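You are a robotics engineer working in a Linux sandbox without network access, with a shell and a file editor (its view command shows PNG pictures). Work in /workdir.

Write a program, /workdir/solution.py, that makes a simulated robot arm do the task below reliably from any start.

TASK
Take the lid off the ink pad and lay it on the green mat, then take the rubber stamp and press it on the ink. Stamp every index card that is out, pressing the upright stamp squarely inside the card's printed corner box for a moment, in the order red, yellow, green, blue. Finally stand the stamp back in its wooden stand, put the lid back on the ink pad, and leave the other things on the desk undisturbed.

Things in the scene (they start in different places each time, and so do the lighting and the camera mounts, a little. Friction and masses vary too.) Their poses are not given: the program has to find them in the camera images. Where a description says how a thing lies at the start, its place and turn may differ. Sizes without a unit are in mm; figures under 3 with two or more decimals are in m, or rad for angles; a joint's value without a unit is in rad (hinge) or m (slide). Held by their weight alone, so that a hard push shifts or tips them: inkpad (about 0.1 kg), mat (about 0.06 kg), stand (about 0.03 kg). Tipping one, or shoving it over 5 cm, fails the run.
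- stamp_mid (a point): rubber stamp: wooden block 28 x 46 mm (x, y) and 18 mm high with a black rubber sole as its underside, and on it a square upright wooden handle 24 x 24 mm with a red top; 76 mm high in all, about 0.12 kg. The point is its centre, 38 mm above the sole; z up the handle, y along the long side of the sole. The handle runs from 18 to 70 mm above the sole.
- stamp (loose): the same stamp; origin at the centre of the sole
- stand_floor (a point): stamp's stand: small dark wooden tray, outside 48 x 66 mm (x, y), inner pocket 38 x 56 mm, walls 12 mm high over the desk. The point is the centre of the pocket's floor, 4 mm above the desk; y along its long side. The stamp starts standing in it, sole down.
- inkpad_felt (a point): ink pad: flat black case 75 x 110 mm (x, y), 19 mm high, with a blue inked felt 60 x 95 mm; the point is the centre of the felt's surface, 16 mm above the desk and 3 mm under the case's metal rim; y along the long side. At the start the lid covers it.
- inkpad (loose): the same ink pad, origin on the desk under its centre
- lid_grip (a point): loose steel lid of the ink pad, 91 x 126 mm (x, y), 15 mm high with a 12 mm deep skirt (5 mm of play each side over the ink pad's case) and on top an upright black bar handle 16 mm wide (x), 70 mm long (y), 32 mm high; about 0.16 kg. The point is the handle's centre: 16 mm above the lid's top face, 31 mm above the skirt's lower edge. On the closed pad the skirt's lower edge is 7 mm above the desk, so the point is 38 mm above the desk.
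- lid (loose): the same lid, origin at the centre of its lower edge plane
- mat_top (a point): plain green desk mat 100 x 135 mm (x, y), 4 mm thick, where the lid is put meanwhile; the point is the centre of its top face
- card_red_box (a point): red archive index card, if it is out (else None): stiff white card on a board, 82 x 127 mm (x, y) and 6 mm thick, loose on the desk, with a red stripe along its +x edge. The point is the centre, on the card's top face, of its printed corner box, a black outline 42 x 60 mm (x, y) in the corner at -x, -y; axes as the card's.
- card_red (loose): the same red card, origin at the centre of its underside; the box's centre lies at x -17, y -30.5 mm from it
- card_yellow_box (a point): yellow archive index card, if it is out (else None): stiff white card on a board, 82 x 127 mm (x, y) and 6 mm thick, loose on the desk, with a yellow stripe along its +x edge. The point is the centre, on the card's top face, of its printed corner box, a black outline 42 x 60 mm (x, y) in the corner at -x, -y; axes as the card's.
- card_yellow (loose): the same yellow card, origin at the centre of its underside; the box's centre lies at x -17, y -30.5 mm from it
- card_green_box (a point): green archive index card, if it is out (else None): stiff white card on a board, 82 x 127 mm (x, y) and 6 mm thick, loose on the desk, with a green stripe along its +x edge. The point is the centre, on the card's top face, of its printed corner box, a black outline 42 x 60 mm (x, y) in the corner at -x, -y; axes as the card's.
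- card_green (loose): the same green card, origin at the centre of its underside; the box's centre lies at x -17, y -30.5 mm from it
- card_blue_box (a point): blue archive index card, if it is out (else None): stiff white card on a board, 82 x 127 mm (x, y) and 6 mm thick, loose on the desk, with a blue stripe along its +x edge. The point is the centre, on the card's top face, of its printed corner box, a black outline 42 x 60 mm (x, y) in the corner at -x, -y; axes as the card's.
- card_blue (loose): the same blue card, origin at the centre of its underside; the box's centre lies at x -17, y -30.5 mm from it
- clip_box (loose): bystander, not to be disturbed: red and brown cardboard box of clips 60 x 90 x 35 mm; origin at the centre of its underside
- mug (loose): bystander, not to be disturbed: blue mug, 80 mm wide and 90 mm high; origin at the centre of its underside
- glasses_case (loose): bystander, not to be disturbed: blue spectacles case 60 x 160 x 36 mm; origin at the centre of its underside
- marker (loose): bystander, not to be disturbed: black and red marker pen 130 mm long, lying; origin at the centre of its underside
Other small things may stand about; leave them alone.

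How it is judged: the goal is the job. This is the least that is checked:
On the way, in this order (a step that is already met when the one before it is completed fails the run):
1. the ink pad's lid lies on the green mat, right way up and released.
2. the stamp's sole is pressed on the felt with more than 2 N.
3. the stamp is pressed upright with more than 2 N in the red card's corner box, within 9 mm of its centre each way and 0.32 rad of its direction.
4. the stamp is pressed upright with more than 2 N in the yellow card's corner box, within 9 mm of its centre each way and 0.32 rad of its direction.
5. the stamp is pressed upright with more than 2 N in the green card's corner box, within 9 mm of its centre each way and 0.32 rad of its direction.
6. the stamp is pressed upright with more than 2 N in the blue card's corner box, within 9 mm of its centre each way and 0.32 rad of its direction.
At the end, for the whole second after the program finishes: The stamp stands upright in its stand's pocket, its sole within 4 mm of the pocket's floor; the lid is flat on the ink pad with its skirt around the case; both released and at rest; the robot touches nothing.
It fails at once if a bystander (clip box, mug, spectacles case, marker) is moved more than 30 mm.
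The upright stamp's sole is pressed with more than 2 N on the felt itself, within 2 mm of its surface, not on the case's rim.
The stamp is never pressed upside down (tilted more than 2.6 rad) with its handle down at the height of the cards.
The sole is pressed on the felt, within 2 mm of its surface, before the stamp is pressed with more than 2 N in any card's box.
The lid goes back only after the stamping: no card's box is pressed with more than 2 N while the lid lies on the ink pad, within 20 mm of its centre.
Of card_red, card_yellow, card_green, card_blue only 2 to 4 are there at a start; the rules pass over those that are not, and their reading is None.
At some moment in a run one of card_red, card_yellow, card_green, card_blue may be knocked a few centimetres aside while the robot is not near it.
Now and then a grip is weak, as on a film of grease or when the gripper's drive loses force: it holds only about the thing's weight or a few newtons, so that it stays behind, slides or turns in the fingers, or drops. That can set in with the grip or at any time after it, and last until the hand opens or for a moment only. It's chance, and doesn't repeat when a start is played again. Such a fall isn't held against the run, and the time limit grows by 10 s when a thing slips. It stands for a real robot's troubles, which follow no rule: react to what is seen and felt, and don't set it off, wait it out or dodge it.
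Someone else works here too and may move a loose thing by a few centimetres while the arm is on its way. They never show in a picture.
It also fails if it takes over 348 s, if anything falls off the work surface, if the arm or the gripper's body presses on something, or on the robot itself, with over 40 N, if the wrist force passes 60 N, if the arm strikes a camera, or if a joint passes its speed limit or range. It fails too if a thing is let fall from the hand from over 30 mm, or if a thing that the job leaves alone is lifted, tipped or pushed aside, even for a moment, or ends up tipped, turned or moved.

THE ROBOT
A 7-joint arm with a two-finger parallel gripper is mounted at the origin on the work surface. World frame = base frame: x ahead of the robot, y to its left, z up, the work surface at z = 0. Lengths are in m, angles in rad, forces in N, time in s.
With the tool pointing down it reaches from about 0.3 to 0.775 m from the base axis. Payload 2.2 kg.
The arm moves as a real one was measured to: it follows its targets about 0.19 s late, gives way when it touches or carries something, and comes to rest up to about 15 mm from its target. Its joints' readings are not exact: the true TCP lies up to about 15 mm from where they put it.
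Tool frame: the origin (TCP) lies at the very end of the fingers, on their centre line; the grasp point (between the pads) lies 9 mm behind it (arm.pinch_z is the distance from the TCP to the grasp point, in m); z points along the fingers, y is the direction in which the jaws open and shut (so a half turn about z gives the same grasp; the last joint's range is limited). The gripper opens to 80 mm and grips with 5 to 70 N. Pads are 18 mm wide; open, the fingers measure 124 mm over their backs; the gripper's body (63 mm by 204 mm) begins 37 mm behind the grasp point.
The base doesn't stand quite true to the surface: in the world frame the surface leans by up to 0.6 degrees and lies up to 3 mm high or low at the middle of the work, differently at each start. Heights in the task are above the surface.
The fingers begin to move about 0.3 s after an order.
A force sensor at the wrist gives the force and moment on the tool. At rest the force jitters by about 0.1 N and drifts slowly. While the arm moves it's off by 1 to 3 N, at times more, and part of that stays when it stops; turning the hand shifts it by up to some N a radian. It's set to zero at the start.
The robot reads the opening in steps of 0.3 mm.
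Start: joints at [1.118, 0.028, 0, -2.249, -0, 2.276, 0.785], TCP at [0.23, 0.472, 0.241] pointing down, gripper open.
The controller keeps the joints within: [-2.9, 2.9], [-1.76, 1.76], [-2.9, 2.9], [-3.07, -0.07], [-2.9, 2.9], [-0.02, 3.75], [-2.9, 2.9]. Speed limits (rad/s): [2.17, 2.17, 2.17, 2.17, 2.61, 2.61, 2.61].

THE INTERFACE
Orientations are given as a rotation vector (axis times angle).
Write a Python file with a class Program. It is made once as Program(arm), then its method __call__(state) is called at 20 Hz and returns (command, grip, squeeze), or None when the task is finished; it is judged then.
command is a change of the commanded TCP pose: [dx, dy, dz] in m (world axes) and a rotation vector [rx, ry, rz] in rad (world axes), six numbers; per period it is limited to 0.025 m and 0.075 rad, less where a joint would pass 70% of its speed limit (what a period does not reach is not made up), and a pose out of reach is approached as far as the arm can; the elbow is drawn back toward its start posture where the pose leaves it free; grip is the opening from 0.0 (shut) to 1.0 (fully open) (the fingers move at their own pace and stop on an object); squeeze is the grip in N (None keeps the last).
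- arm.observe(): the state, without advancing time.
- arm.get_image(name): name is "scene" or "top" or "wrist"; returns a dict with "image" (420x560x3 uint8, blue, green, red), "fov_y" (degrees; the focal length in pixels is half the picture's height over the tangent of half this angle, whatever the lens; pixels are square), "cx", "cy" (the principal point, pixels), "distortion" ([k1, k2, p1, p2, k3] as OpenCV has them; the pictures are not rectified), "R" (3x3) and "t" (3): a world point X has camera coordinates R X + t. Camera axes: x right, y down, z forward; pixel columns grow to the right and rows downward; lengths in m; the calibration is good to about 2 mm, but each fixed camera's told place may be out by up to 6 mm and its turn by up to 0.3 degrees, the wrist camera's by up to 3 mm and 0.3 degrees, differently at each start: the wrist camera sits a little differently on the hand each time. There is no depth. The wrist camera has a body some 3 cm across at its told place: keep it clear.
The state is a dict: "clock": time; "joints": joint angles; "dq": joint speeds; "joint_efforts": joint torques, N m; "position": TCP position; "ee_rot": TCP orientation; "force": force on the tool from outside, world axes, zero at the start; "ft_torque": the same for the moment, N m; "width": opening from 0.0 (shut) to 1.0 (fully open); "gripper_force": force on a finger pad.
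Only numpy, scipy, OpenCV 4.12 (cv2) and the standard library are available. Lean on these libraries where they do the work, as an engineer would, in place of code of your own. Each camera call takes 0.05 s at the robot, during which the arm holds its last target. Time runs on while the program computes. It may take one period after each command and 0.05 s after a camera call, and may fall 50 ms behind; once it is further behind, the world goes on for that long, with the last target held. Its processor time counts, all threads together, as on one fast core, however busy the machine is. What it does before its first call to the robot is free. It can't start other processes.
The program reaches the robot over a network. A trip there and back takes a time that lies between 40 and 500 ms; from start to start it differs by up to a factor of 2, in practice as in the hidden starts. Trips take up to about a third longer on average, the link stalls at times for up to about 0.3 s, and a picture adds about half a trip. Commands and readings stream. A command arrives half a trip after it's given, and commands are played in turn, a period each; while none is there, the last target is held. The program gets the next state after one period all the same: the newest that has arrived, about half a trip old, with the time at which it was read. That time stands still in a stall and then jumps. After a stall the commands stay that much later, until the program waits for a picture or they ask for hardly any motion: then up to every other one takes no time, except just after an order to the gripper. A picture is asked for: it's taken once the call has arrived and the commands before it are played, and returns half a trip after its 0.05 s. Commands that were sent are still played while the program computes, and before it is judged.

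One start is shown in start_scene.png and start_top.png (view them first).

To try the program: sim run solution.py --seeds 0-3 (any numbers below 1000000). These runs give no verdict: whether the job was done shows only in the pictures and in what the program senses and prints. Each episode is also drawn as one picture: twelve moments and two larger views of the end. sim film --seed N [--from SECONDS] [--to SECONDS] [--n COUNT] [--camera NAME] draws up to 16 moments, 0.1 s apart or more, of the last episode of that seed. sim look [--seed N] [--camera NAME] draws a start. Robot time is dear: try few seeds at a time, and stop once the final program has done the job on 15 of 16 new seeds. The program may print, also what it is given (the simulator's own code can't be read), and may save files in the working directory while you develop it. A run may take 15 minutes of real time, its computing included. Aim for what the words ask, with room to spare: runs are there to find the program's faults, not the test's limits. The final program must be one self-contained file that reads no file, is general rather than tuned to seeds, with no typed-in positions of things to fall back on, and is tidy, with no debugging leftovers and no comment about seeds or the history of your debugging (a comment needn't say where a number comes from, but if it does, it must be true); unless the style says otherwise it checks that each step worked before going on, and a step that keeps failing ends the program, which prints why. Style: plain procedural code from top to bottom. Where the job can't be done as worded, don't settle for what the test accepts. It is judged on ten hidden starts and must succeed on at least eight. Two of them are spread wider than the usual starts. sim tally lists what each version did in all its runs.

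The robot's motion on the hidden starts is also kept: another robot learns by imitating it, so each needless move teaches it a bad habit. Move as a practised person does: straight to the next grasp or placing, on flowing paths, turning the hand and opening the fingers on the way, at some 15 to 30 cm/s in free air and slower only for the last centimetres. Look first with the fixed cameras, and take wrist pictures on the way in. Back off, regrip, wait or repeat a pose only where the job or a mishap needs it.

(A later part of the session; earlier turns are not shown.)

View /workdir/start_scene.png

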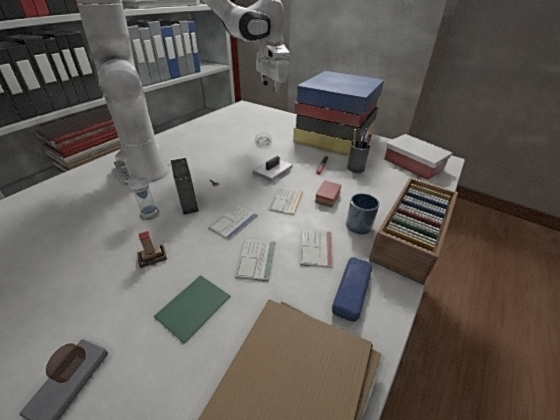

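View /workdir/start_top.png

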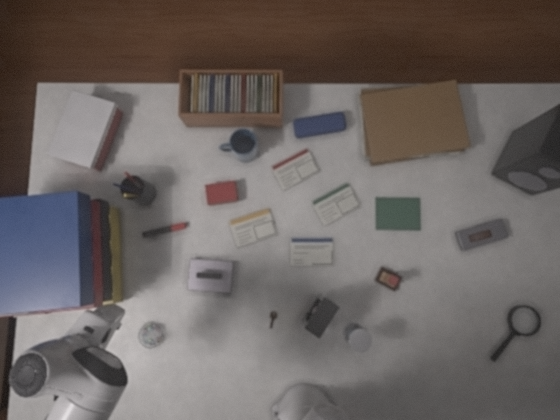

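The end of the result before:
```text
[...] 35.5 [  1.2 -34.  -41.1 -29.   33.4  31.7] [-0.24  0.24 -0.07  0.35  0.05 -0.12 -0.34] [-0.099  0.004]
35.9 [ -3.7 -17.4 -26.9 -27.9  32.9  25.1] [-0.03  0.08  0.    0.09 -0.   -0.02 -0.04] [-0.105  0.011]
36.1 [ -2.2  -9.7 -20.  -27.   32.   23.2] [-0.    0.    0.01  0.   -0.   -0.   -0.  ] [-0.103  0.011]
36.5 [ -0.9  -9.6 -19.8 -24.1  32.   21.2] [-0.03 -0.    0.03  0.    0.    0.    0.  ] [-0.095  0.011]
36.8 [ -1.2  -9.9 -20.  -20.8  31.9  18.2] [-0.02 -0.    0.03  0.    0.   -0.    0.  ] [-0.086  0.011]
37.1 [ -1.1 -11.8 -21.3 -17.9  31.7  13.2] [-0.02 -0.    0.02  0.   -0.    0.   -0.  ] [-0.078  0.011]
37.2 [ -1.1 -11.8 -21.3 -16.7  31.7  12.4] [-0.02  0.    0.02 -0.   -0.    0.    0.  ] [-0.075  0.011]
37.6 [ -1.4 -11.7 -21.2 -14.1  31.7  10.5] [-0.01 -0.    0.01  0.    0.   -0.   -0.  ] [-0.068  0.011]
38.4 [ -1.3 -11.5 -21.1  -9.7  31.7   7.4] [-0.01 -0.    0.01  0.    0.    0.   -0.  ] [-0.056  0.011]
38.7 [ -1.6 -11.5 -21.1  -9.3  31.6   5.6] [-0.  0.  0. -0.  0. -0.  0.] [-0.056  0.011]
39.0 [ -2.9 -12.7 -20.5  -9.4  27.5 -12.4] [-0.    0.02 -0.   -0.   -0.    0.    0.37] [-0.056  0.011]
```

```bash
cd /workdir; cat > dev/geo.py <<'E'
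import pickle,cv2,numpy as np
log,pics=pickle.load(open('data/probe.pkl','rb')); P={n:c for n,c,s in pics}
c=P['card2']; f=210/np.tan(np.radians(c['fov_y'])/2); K=np.array([[f,0,c['cx']],[0,f,c['cy']],[0,0,1]])
im=cv2.undistort(c['image'],K,np.array(c['distortion']))
src=cv2.undistortPoints(np.array([[[320,86]],[[463.5,91]],[[428,286.5]],[[314,282]]],'f4'),K,np.array(c['distortion']),P=K)
s=7; dst=np.array([[10,10],[92,10],[92,137],[10,137]],'f4')*s
a=cv2.warpPerspective(im,cv2.getPerspectiveTransform(src[:,0],dst),(102*s,147*s),flags=cv2.INTER_CUBIC)
b=cv2.resize(P['stampupback']['image'][200:420,170:350],None,fx=147*s/220,fy=147*s/220,interpolation=cv2.INTER_CUBIC)
cv2.imwrite('pics/g.png',cv2.convertScaleAbs(np.hstack([a,b]),alpha=1.3))
E
python3 dev/geo.py
```

View /workdir/pics/g.png

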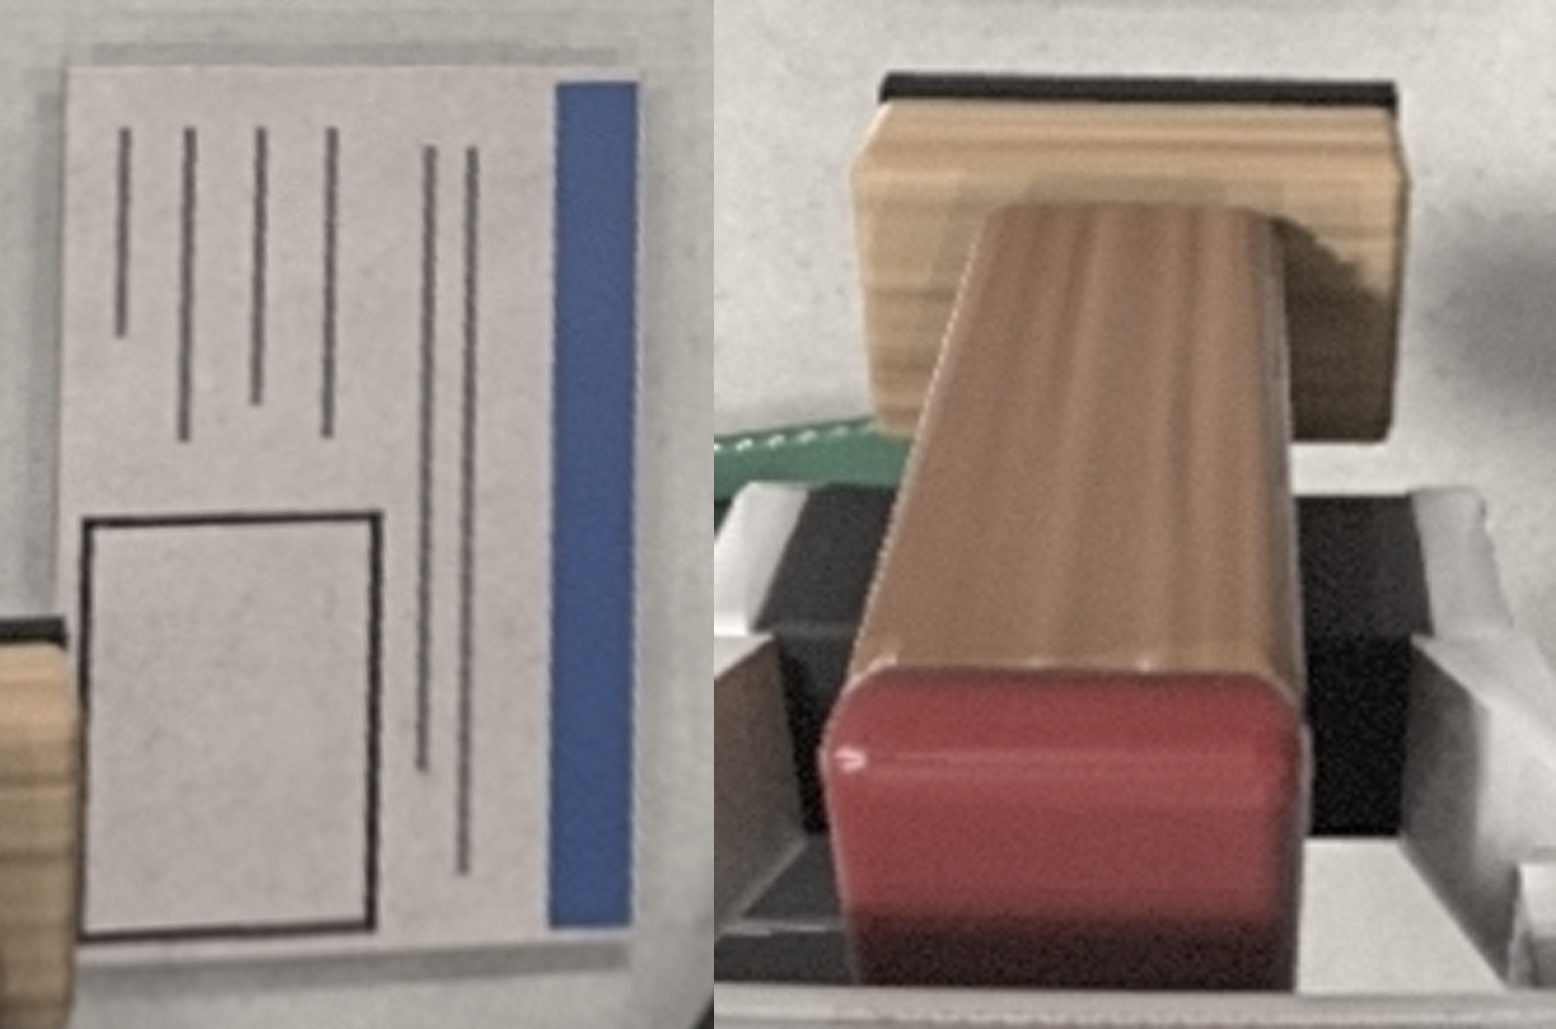

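```bash
cd /workdir; cat > dev/a_vision.py <<'E'
"""Ink a rubber stamp and stamp the index cards, in colour order.

The fixed cameras give the layout of the desk.  On the way in to each thing a
wrist picture gives its pose, and that of whatever the hand holds, by fitting
the outlines of simple box models.  Contacts are checked with the force sensor.

Poses are 4x4 matrices in the world frame; lengths are in m unless marked mm.
"""
import itertools
from types import SimpleNamespace

import cv2
import numpy as np
from scipy import ndimage
from scipy.optimize import least_squares
from scipy.spatial.transform import Rotation

MM = 0.001


# ------------------------------------------------------------------ geometry

def pose(x=0.0, y=0.0, z=0.0, turn=(0.0, 0.0, 0.0)):
    T = np.eye(4)
    T[:3, :3] = cv2.Rodrigues(np.array(turn, float))[0]
    T[:3, 3] = x, y, z
    return T


def level_pose(x=0.0, y=0.0, z=0.0, yaw=0.0):
    return pose(x, y, z, (0.0, 0.0, yaw))


def yaw_of(T):
    return np.arctan2(T[1, 0] - T[0, 1] * np.sign(T[2, 2]), T[0, 0] + T[1, 1] * np.sign(T[2, 2]))


def levelled(T):
    return level_pose(*T[:3, 3], yaw_of(T))


def moved(T, step):
    """T shifted by step[:3] and turned about its own origin by step[3:], in world axes."""
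    out = pose(*(T[:3, 3] + step[:3]), step[3:])
    out[:3, :3] = out[:3, :3] @ T[:3, :3]
    return out


def raised(T, height):
    return pose(z=height) @ T


def step_between(A, B):
    """The step for which moved(A, step) is B."""
    turn = Rotation.from_matrix(B[:3, :3] @ A[:3, :3].T).as_rotvec()
    return np.r_[B[:3, 3] - A[:3, 3], turn]


def apply(T, points):
    return points @ T[:3, :3].T + T[:3, 3]


def wrap(angle, period=2 * np.pi):
    return (angle + period / 2) % period - period / 2


inv = np.linalg.inv
norm = np.linalg.norm


# -------------------------------------------------------------------- models

# What sets a part off from its surroundings: weights on log blue, green, red.
DARK = (-0.33, -0.33, -0.33)
LIGHT = (0.33, 0.33, 0.33)
WOOD = (-1.0, 0.0, 1.0)
ANY = (0.0, 0.0, 0.0)
TINT = {"red": (-0.5, -0.5, 1.0), "yellow": (-1.0, 0.5, 0.5),
        "green": (-0.3, 1.6, -1.3), "blue": (1.0, -0.2, -0.8)}


def box(size, z, look, at=(0, 0), rounding=0.0, fine=False):
    """A part of a thing, in mm.  Fine parts are left out of the coarse search."""
    return SimpleNamespace(centre=np.array([*at, (z[0] + z[1]) / 2]) * MM,
                           half=np.array([*size, z[1] - z[0]]) * MM / 2,
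                           look=np.array(look), rounding=rounding * MM, fine=fine)


BOX_AT = (-17, -30.5)
MODELS = {
    "lid": [box((91, 126), (0, 15), ANY), box((16, 70), (15, 47), DARK, rounding=2)],
    "mat": [box((100, 135), (0, 4), TINT["green"])],
    "pad": [box((75, 110), (0, 19), DARK), box((60, 95), (16, 16), TINT["blue"])],
    "stand": [box((48, 66), (0, 12), DARK)],
    "stamp": [box((24, 24), (70, 76), TINT["red"], rounding=2.5),
              box((24, 24), (18, 70), ANY, rounding=2.5),
              box((28, 46), (3, 18), ANY, rounding=1.5),
              box((28, 46), (0, 3), DARK, fine=True)],
}
for colour, tint in TINT.items():
    MODELS[colour] = [box((12, 123), (6, 6), tint, at=(35, 0)),
                      box((43.5, 61.5), (6, 6), DARK, at=BOX_AT, fine=True),
                      box((40.5, 58.5), (6, 6), LIGHT, at=BOX_AT, fine=True)]


def hand_parts(gap):
    """Fingers and body in the tool frame, generously sized, for an opening of `gap` mm."""
    parts = [box((68, 210), (-120, -44), ANY)]
    for side in (-1, 1):
        parts.append(box((24, 16), (-22, 2), ANY, at=(0, side * (gap / 2 + 8.5))))
        parts.append(box((28, 26), (-46, -18), ANY, at=(0, side * (gap / 2 + 14))))
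    return parts


# -------------------------------------------------------------------- vision

def make_view(shot):
    """A rectified log-colour picture with its pinhole camera."""
    height, width = shot["image"].shape[:2]
    focal = height / 2 / np.tan(np.radians(shot["fov_y"]) / 2)
    K = np.array([[focal, 0, shot["cx"]], [0, focal, shot["cy"]], [0, 0, 1]])
    image = cv2.undistort(shot["image"], K, np.array(shot["distortion"], float))
    from_world = np.eye(4)
    from_world[:3, :3], from_world[:3, 3] = shot["R"], shot["t"]
    image = cv2.GaussianBlur(image.astype(np.float32), (0, 0), 0.7)
    return SimpleNamespace(log=cv2.log(image + 12), P=K @ from_world[:3], pose=inv(from_world),
                           focal=focal, size=np.array([width, height]))


def project(view, points):
    h = points @ view.P[:, :3].T + view.P[:, 3]
    return h[..., :2] / h[..., 2:]


def sample(image, pixels):
    """Interpolated values at a 2-D array of pixels."""
    return cv2.remap(image, pixels.astype(np.float32), None, cv2.INTER_LINEAR,
                     borderMode=cv2.BORDER_REPLICATE)


def hidden(points, eye, T, part, margin):
    """Which points lie behind `part`, grown by `margin`, of a thing at T."""
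    to_part = inv(T)
    start = apply(to_part, eye) - part.centre
    rays = apply(to_part, points) - part.centre - start + 1e-12
    a, b = (part.half + margin - start) / rays, (-part.half - margin - start) / rays
    enter, leave = np.minimum(a, b).max(1), np.maximum(a, b).min(1)
    return (enter < leave) & (enter < 1) & (leave > 0)


def outline(view, parts, T, count, blockers=()):
    """Points on the parts' visible outlines, `count` to an edge, in the thing's frame."""
    eye = view.pose[:3, 3]
    local_eye = apply(inv(T), eye)
    along = (np.arange(count) + 1.0) / (count + 1) * 2 - 1
    points, outward, owner = [], [], []
    for index, part in enumerate(parts):
        half = part.half - part.rounding
        e = local_eye - part.centre
        for (a, b, c), sb, sc in itertools.product(((0, 1, 2), (1, 2, 0), (2, 0, 1)), (-1, 1), (-1, 1)):
            if half[a] < 5 * MM or (sb * e[b] > half[b]) == (sc * e[c] > half[c]):
                continue
            p, n = np.zeros((count, 3)), np.zeros(3)
            p[:, a], p[:, b], p[:, c] = along * half[a], sb * half[b], sc * half[c]
            n[b], n[c] = p[0, c] - e[c], e[b] - p[0, b]
            n *= np.sign(n @ p[0]) / norm(n)
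            points.append(p + part.centre + n * part.rounding)
            outward.append(np.tile(n, (count, 1)))
            owner += [index] * count
    points, outward, owner = np.vstack(points), np.vstack(outward), np.array(owner)
    world = apply(T, points)
    pixels = project(view, world)
    seen = np.all((pixels > 5) & (pixels < view.size - 6), axis=1)
    for index, part in enumerate(parts):
        if part.half[2] > 0:
            inside = np.all(np.abs(points - part.centre) < part.half - 1.1 * MM, axis=1)
            seen &= (owner == index) | inside | ~hidden(world, eye, T, part, -0.5 * MM)
    for other_pose, other_parts in blockers:
        for part in other_parts:
            seen &= ~hidden(world, eye, other_pose, part, 1.5 * MM)
    facing = outward @ T[:3, :3].T @ view.pose[:3, :2]
    return SimpleNamespace(points=points[seen], owner=owner[seen], share=seen.mean(),
                           normals=(facing / norm(facing, axis=1, keepdims=True))[seen],
                           looks=np.array([part.look for part in parts], np.float32)[owner[seen]])


def contrast(difference, looks):
    """How well colour differences (inside minus outside; points x samples x 3) suit each point."""
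    value = (difference @ looks[:, :, None])[..., 0]
    plain = ~looks.any(axis=1)
    value[plain] = np.sqrt(np.einsum("ijk,ijk->ij", difference[plain], difference[plain]) / 3)
    return value


def search(views, parts, starts, reach, pitch, covered=None):
    """Slide each start pose over the desk; returns (score, pose) for each, best first."""
    ticks = np.arange(-round(reach / pitch), round(reach / pitch) + 1) * pitch
    shifts = np.array([(x, y, 0) for x in ticks for y in ticks if np.hypot(x, y) <= reach + pitch / 2])
    results = []
    for T in starts:
        score = np.zeros(len(shifts))
        for view in views:
            edge = outline(view, parts, T, 4)
            if len(edge.points) == 0:
                continue
            h = (apply(T, edge.points) @ view.P[:, :3].T + view.P[:, 3]).astype(np.float32)
            dh = (shifts @ view.P[:, :3].T).astype(np.float32)
            depth = h[:, 2:] + dh[:, 2]
            pixels = np.dstack([(h[:, :1] + dh[:, 0]) / depth, (h[:, 1:2] + dh[:, 1]) / depth])
            gap = (edge.normals * np.maximum(0.75 * pitch * view.focal / h[:, 2:], 1.2))[:, None]
            value = contrast(sample(view.log, pixels - gap) - sample(view.log, pixels + gap), edge.looks)
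            value = np.tanh(value / 0.25)
            if covered is not None:
                value += sample(covered, pixels) * (0.35 - value)
            score += value.mean(0) / len(views)
        best = score.argmax()
        results.append((score[best], pose(*shifts[best]) @ T))
    return sorted(results, key=lambda result: -result[0])


def find_edges(view, edge, T, span):
    """For each outline point, the offset in pixels of the best edge along its normal, and its strength."""
    offsets = np.arange(-span - 1, span + 1.25, 0.5)
    pixels = project(view, apply(T, edge.points))
    profile = sample(view.log, pixels[:, None] + edge.normals[:, None] * offsets[:, None])
    value = contrast(profile[:, :-4] - profile[:, 4:], edge.looks)
    offsets = offsets[2:-2]
    peaks = (value[:, 1:-1] >= value[:, :-2]) & (value[:, 1:-1] > value[:, 2:])
    merit = np.tanh(value[:, 1:-1] / 0.25) * peaks / (1 + (offsets[1:-1] / span) ** 2)
    row, best = np.arange(len(value)), merit.argmax(1) + 1
    left, middle, right = value[row, best - 1], value[row, best], value[row, best + 1]
    shift = 0.25 * (right - left) / np.maximum(2 * middle - left - right, 1e-6)
    return pixels, offsets[best] + np.clip(shift, -0.25, 0.25), middle * peaks[row, best - 1]


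def refine(view, parts, T, slack, blockers=(), spans=(9, 5, 3)):
    """Pull the model's outline onto the picture's edges.

    `slack` says how far the pose is expected to be off (3 lengths, 3 angles, in the thing's axes).
    Returns the pose and the share of the visible outline that lies on an edge.
    """
    start, x = T, np.zeros(6)

    def placed(x):
        return start @ pose(*(x[:3] * slack[:3]), x[3:] * slack[3:])

    for span in spans:
        edge = outline(view, parts, placed(x), 12, blockers)
        if len(edge.points) < 16:
            return T, 0.0
        pixels, offset, strength = find_edges(view, edge, placed(x), span)
        weight = np.clip((strength - 0.03) / 0.1, 0, 1)
        rates = [np.sum((project(view, apply(placed(x + d), edge.points)) - pixels) * edge.normals, 1) * 100
                 for d in np.eye(6) / 100]
        rates, scale = np.array(rates).T, span / 5
        jacobian = np.vstack([rates * weight[:, None] / scale, np.eye(6) * 0.7])
        wanted = np.r_[offset * weight / scale, -x * 0.7]
        x = x + least_squares(lambda d: jacobian @ d - wanted, np.zeros(6), lambda d: jacobian.copy(),
                              loss="soft_l1" if span == spans[0] else "cauchy", max_nfev=8).x
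    _, offset, strength = find_edges(view, edge, placed(x), 3)
    return placed(x), np.mean((np.abs(offset) < 1.5) & (strength > 0.05))


def cover_mask(view, blockers):
    """1 where the picture shows the hand or its load, and along its border."""
    mask = np.ones(view.size[::-1], np.float32)
    mask[3:-3, 3:-3] = 0
    corners = np.array(list(itertools.product((-1, 1), repeat=3)))
    for T, parts in blockers:
        for part in parts:
            pixels = project(view, apply(T, part.centre + corners * (part.half + 2 * MM)))
            cv2.fillConvexPoly(mask, cv2.convexHull(np.clip(pixels, -3000, 3000).astype(np.int32)), 1.0)
    return mask
E
cat > dev/vt.py <<'E'
import sys,pickle,time; sys.path.insert(0,'dev')
from a_vision import *
np.set_printoptions(linewidth=200,suppress=True,precision=1)
log,pics=pickle.load(open('data/probe.pkl','rb')); P={n:(c,s) for n,c,s in pics}
def draw(v,items):
    im=np.clip((np.exp(v.log)-12)*1.3,0,255).astype('u1'); im=cv2.resize(im,None,fx=1.5,fy=1.5)
    for parts,T,bl in items:
        e=outline(v,parts,T,12,bl)
        for p in project(v,apply(T,e.points)): cv2.circle(im,tuple(((p+.5)*1.5*8-4).astype(int)),9,(0,255,0),-1,cv2.LINE_AA,3)
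    return im
def resid(v,parts,T,bl):
    e=outline(v,parts,T,12,bl); px,o,s=find_edges(v,e,T,3)
    for i,p in enumerate(parts):
        d=(e.points-p.centre)/np.maximum(p.half,1e-4); d[:,2]=0
        out=[]
        for a,sg in ((0,1),(0,-1),(1,1),(1,-1)):
            m=(e.owner==i)&(d[:,a]*sg>.9)&(s>.05)
            out.append('%5.1f(%2d)'%(np.median(o[m]),m.sum()) if m.any() else '    -    ')
        print('     part',i,*out)
FL=pose(turn=(np.pi,0,0))
def tool(s): return pose(*s['position'],s['ee_rot'])
lid=level_pose(.505,-.255,.007,.03); stamp=level_pose(.495,.211,.004,-.08)
cases=[('lid130','lid',lid,None),('lid80','lid',lid,None),('mat150','mat',level_pose(.342,.302,0,.05),'lid'),('lidupback','pad',raised(lid,-.007),'lid'),('stamp150','stamp',stamp,None),('stamp110','stamp',stamp,None),
('stampup','stand',raised(stamp,-.004),'stamp'),('stampupback','stand',raised(stamp,-.004),'stamp'),('pad','pad',raised(lid,-.007),'stamp'),('card','red',level_pose(.42,.065,0,1.05),'stamp'),('card2','blue',level_pose(.515,-.065,0,-.9),'stamp'),('cardtouch','red',level_pose(.42,.065,0,1.05),'stamp')]
ims=[]
for n,m,T0,h in cases:
    c,s=P[n]; t0=time.time(); v=make_view(c); H=tool(s); bl=[(H,hand_parts(s['width']*80))]; items=[]
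    if h:
        G=inv(tool(P[h+'grip'][1]))@(lid if h=='lid' else stamp); 
        G=FL@level_pose(0,0,G[2,3]*-1,-np.pi/2 if h=='lid' else 0)
        Th,q=refine(v,MODELS[h],H@G,np.array([.005,.005,.005,.03,.03,.03]),bl,(14,9,5,3)); print(n,'held',step_between(G,inv(H)@Th)*1000,round(q,2)); resid(v,MODELS[h],Th,bl); items.append((MODELS[h],Th,list(bl)))
        bl.append((Th,MODELS[h]))
    t1=time.time()
    r=search([v],[p for p in MODELS[m] if not p.fine],[T0@level_pose(yaw=a) for a in np.arange(-.48,.5,.08)],.055,.003,cover_mask(v,bl)); t2=time.time()
    T,q=refine(v,MODELS[m],r[0][1],np.array([.01,.01,.01,.01,.01,.1]),bl); t3=time.time()
    print(n,m,round(r[0][0],2),round(q,2),T[:3,3]*1000,step_between(level_pose(),T)[3:]*1000,'ms',np.array([t1-t0,t2-t1,t3-t2])*1000); resid(v,MODELS[m],T,bl)
    ims.append(draw(v,items+[(MODELS[m],T,bl)]))
for k in (0,6): cv2.imwrite(f'pics/v{k}.png',np.vstack([np.hstack(ims[k+i:k+i+2]) for i in (0,2,4)]))
E
OMP_NUM_THREADS=1 python3 dev/vt.py
```

```text
lid130 lid 0.35 0.18 [ 451.6 -280.3   14.5] [  -3.9   -1.5 -440.7] ms [44.6 48.9 11.4]
     part 0  -0.0(15)     -      -0.0(15)     -    
     part 1     -       0.6( 7)   0.9( 8)     -    
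lid80 lid 0.35 0.2 [ 451.6 -270.5    5.2] [   3.1   10.  -417.1] ms [24.1 51.9  8.9]
     part 0  -0.1(15)     -      -0.1(15)     -    
     part 1     -      -0.5( 6)  -0.5( 6)     -    
mat150 held [ -4.    1.7  -0.8 -57.7  -5.3 -62.5] 0.84
     part 0  -0.1(19)  -0.2(19)  -0.1(36)     -    
     part 1  -0.4( 2)   0.5(13)  -0.1(24)     -    
mat150 mat 0.35 0.0 [291. 284.   0.] [   0.    0. -430.] ms [34.  19.9  0.6]
     part 0     -         -         -         -    
lidupback held [ -4.1   2.1  -0.1  11.5  -1.5 -44.7] 0.86
     part 0  -0.0(15)  -0.2(18)   0.0(30)     -    
     part 1  -0.2( 4)  -0.4(15)  -0.1(24)     -    
lidupback pad 0.35 0.05 [ 453.5 -280.6    0.1] [   0.     0.  -444.7] ms [30.5 32.2  8.6]
     part 0     -         -       0.1( 3)     -    
     part 1     -         -         -         -    
stamp150 stamp 0.35 0.08 [446.1 205.6   2.6] [-1.9 -4.1 25. ] ms [ 3.9 48.1 10.3]
     part 0     -         -         -         -    
     part 1   1.3( 1)     -         -         -    
     part 2   0.1(13)     -         -       0.1(13)
     part 3     -         -         -         -    
stamp110 stamp 0.35 0.06 [446.7 252.5   0. ] [  19.3   -3.3 -526.1] ms [13.5 49.6 11. ]
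     part 0     -         -         -         -    
     part 1     -         -       0.2( 2)   0.0( 1)
     part 2   0.0( 6)     -         -       0.0( 6)
     part 3     -         -         -         -    
stampup held [  -0.8    1.3   -2.5  -29.8 -136.6   30.5] 0.53
     part 0     -         -         -         -    
     part 1     -         -      -0.0(10)  -2.1( 3)
     part 2  -0.0(29)     -       0.1(13)   0.0(18)
     part 3   2.1( 8)     -         -         -    
stampup stand 0.35 0.0 [444. 208.   0.] [   0.    0. -560.] ms [37.9 24.2  4.7]
     part 0     -         -         -         -    
stampupback held [   1.4    2.9   -3.  -145.3   32.7   26.9] 0.61
     part 0     -         -         -         -    
     part 1     -         -       0.3( 3)  -0.2( 4)
     part 2  -0.2(15)     -       0.0(13)  -0.0(10)
     part 3   0.4( 7)     -         -      -0.1(11)
stampupback stand 0.35 0.03 [432.3 205.3  -9.9] [   0.2    0.  -561.5] ms [18.8 23.5  7.7]
     part 0   1.1( 2)     -         -         -    
pad held [   0.8    3.1   -2.7 -152.9    2.9   27.2] 0.52
     part 0     -         -         -         -    
     part 1     -         -       1.0( 4)   0.1( 5)
     part 2  -0.3(15)     -       0.1(12)   0.0( 9)
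     part 3   0.3( 7)     -         -      -0.2( 7)
pad pad 0.35 0.09 [ 452.1 -256.9   -0.2] [   0.1   -0.  -392.1] ms [29.7 35.9  8.4]
     part 0  -0.3( 4)     -       0.0( 1)     -    
     part 1     -         -         -         -    
card held [   0.     0.2   -3.6   82.4 -396.1    5.2] 0.55
     part 0     -         -       1.3( 2)  -0.4( 2)
     part 1   1.6( 6)     -      -0.5( 6)   1.5( 5)
     part 2   0.1(36)     -      -0.3(21)   0.0(21)
     part 3  -0.4(12)     -         -         -    
card red 0.35 0.11 [364.4  59.6  -2.8] [  0.7  -0.  557.6] ms [39.4 18.5  8.5]
     part 0  -0.1( 1)     -         -         -    
     part 1   0.0( 2)     -       0.7( 3)     -    
     part 2  -0.2( 2)     -      -0.4( 2)     -    
card2 held [   2.     1.9   -5.5   -4.2 -230.7  -16.1] 0.57
     part 0     -         -         -         -    
     part 1     -         -      -0.1( 7)   0.1(15)
     part 2   0.6(32)     -       0.3(16)  -0.0(18)
     part 3  -1.9(12)     -         -         -    
card2 blue 0.35 0.06 [463.4 -80.3   0.5] [   -0.      0.  -1379.8] ms [18.8 18.6  8.2]
     part 0     -      -0.1( 1)     -         -    
     part 1     -       0.2( 1)     -         -    
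     part 2     -         -         -         -    
cardtouch held [   0.4    0.6   -4.1   47.4 -291.1    0.6] 0.49
     part 0     -         -       0.3( 3)     -    
     part 1     -         -       0.3( 9)   0.1( 1)
     part 2   0.4(24)     -       0.3(15)   0.0(13)
     part 3  -0.9(12)     -         -         -    
cardtouch red 0.35 0.07 [365.7  78.9   1.8] [ -0.5  -0.1 545.7] ms [30.5 22.9  8.3]
     part 0     -         -         -         -    
     part 1   0.5( 2)     -         -         -    
     part 2   0.1( 2)     -         -         -
```

```bash
cd /workdir; sed -i 's/box((68, 210), (-120, -44), ANY)/box((60, 210), (-85, -44), ANY)/' dev/a_vision.py; OMP_NUM_THREADS=1 python3 dev/vt.py
```

View /workdir/pics/v0.png

View /workdir/pics/v6.png

```text
lid130 lid 0.6 0.77 [ 508.2 -261.2    6.3] [-39.7 -18.1 100.2] ms [11.2 45.4  9.6]
     part 0   0.5(24)  -0.3(24)   0.2(36)   0.2(12)
     part 1  -0.9(23)  -0.1( 8)  -1.5(18)  -0.2(24)
lid80 lid 0.61 0.75 [ 508.7 -259.4    7.9] [ 10.9 -29.5 101.4] ms [ 7.2 54.1 10.7]
     part 0   0.4(24)  -0.6(20)   0.2(35)  -0.3( 2)
     part 1  -1.4(24)  -0.3(12)   0.1(23)  -0.5(12)
mat150 held [ -4.    1.7  -0.8 -57.7  -5.3 -62.5] 0.84
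     part 0  -0.1(19)  -0.2(19)  -0.1(36)     -    
     part 1  -0.4( 2)   0.5(13)  -0.1(24)     -    
mat150 mat 0.48 1.0 [351.9 302.8   1.1] [  0.1   0.1 102.2] ms [18.7 20.   7.1]
     part 0  -0.0( 2)   0.0( 2)  -0.0(12)     -    
lidupback held [ -4.1   2.1  -0.1  11.8  -1.6 -44.9] 0.84
     part 0  -0.0(15)  -0.2(18)  -0.0(30)     -    
     part 1  -0.2( 4)  -0.4(16)  -0.1(24)     -    
lidupback pad 0.63 0.64 [ 506.9 -261.5    0.6] [ 1.1  0.5 77.9] ms [17.7 30.9  7.6]
     part 0   0.0( 5)  -1.2( 5)  -0.1(12)     -    
     part 1   0.2( 3)   0.4( 5)   2.5( 5)     -    
stamp150 stamp 0.9 0.72 [506.  208.9   6.3] [  14.7   -6.8 -121.7] ms [ 3.8 53.1 10.7]
     part 0  -0.6(12)  -0.2(12)  -0.1(12)  -0.1(12)
     part 1   0.2(12)   2.1(18)  -1.5(11)     -    
     part 2   0.1(17)  -0.2(24)   0.0(36)     -    
     part 3     -         -         -         -    
stamp110 stamp 0.89 0.88 [507.  205.    7.3] [  -5.3  -12.1 -101.7] ms [ 5.  47.3  9.9]
     part 0  -0.2(12)  -0.3(12)  -1.1(12)  -0.3(12)
     part 1  -0.3(12)     -       0.1(21)   0.5(12)
     part 2   0.1(36)  -0.9( 3)   0.4(24)   0.4(24)
     part 3   2.1(11)     -         -         -    
stampup held [  -0.8    1.3   -2.5  -29.5 -137.6   31.7] 0.5
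     part 0  -1.5( 9)     -         -         -    
     part 1     -         -      -0.0(10)  -2.1( 3)
     part 2  -0.0(29)     -       0.2(14)   0.0(18)
     part 3   2.1( 8)     -         -         -    
stampup stand 0.76 0.74 [500.4 203.8  13.2] [ 126.1    6.8 -121.5] ms [21.2 22.7  8. ]
     part 0   0.0(32)     -       0.5(17)   0.0(19)
stampupback held [   1.4    2.9   -3.  -145.2   32.7   26.8] 0.61
     part 0     -         -         -         -    
     part 1     -         -       0.3( 3)  -0.2( 4)
     part 2  -0.2(15)     -       0.0(13)  -0.0(10)
     part 3   0.4( 7)     -         -      -0.1(11)
stampupback stand 0.93 0.76 [500.4 203.3  12.6] [  -6.7   29.5 -103.5] ms [18.9 24.   7.6]
     part 0   0.1(34)   2.5( 2)   0.1(22)   0.2(23)
pad held [   0.8    3.1   -2.7 -150.8   -1.4   23.5] 0.52
     part 0     -         -         -         -    
     part 1     -         -       0.2( 4)  -0.0( 6)
     part 2  -0.3(15)     -       0.1(12)  -0.0( 9)
     part 3   0.1( 8)     -         -      -0.2( 7)
pad pad 0.75 0.71 [ 510.3 -265.2   -0.3] [-15.2 -25.3  82.1] ms [18.1 35.1  8.7]
     part 0  -0.1(36)  -0.0( 3)  -0.1(21)  -0.1(24)
     part 1   0.1(11)   1.7( 3)   2.6( 3)   2.1(12)
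card held [   0.5    0.3   -4.6   85.  -399.5    6.3] 0.52
     part 0     -         -       0.9( 1)  -2.0( 1)
     part 1   1.1( 6)     -      -0.0( 5)   0.6( 5)
     part 2  -0.0(36)     -      -0.3(21)  -0.4(21)
     part 3  -0.4(12)     -         -         -    
card red 0.91 0.86 [430.3  61.6  -1.9] [  24.5   11.9 1057.4] ms [22.5 18.   8.2]
     part 0   0.1(12)  -1.6(12)   0.0(12)  -0.1(12)
     part 1  -0.1(12)  -0.2( 1)  -0.6( 6)   0.1(12)
     part 2  -0.3(12)  -0.8( 1)  -0.9( 5)  -0.2(12)
card2 held [   2.6    1.9   -5.    -0.6 -157.3  -15.8] 0.57
     part 0     -         -         -         -    
     part 1     -         -       0.6(12)   0.0(15)
     part 2   0.1(33)     -       0.1(17)  -0.0(18)
     part 3  -2.2( 3)     -         -         -    
card2 blue 0.52 0.88 [ 543.4 -115.6    1.6] [  18.7  -45.3 -899.9] ms [30.3 18.2  8.5]
     part 0  -1.5(12)  -0.4(12)   0.2(12)   0.1(12)
     part 1   0.1(12)  -2.5( 3)   0.2(12)   0.3(10)
     part 2  -0.3(12)  -2.6( 2)  -0.4(12)  -0.5(11)
cardtouch held [   0.8    0.6   -4.9   51.3 -289.     5.2] 0.49
     part 0     -         -       1.3( 4)     -    
     part 1     -         -       0.8( 9)  -0.4( 1)
     part 2   0.4(25)     -       0.3(15)  -0.4(14)
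     part 3  -0.7(12)     -         -         -    
cardtouch red 0.95 0.8 [430.2  64.3  -1.3] [  19.7  -29.5 1063.2] ms [18.9 19.9  8.6]
     part 0  -0.3(12)  -1.1(12)   0.0(12)   0.1(12)
     part 1  -1.5( 5)     -         -      -0.1(12)
     part 2   0.0( 8)     -         -       0.1(12)
```

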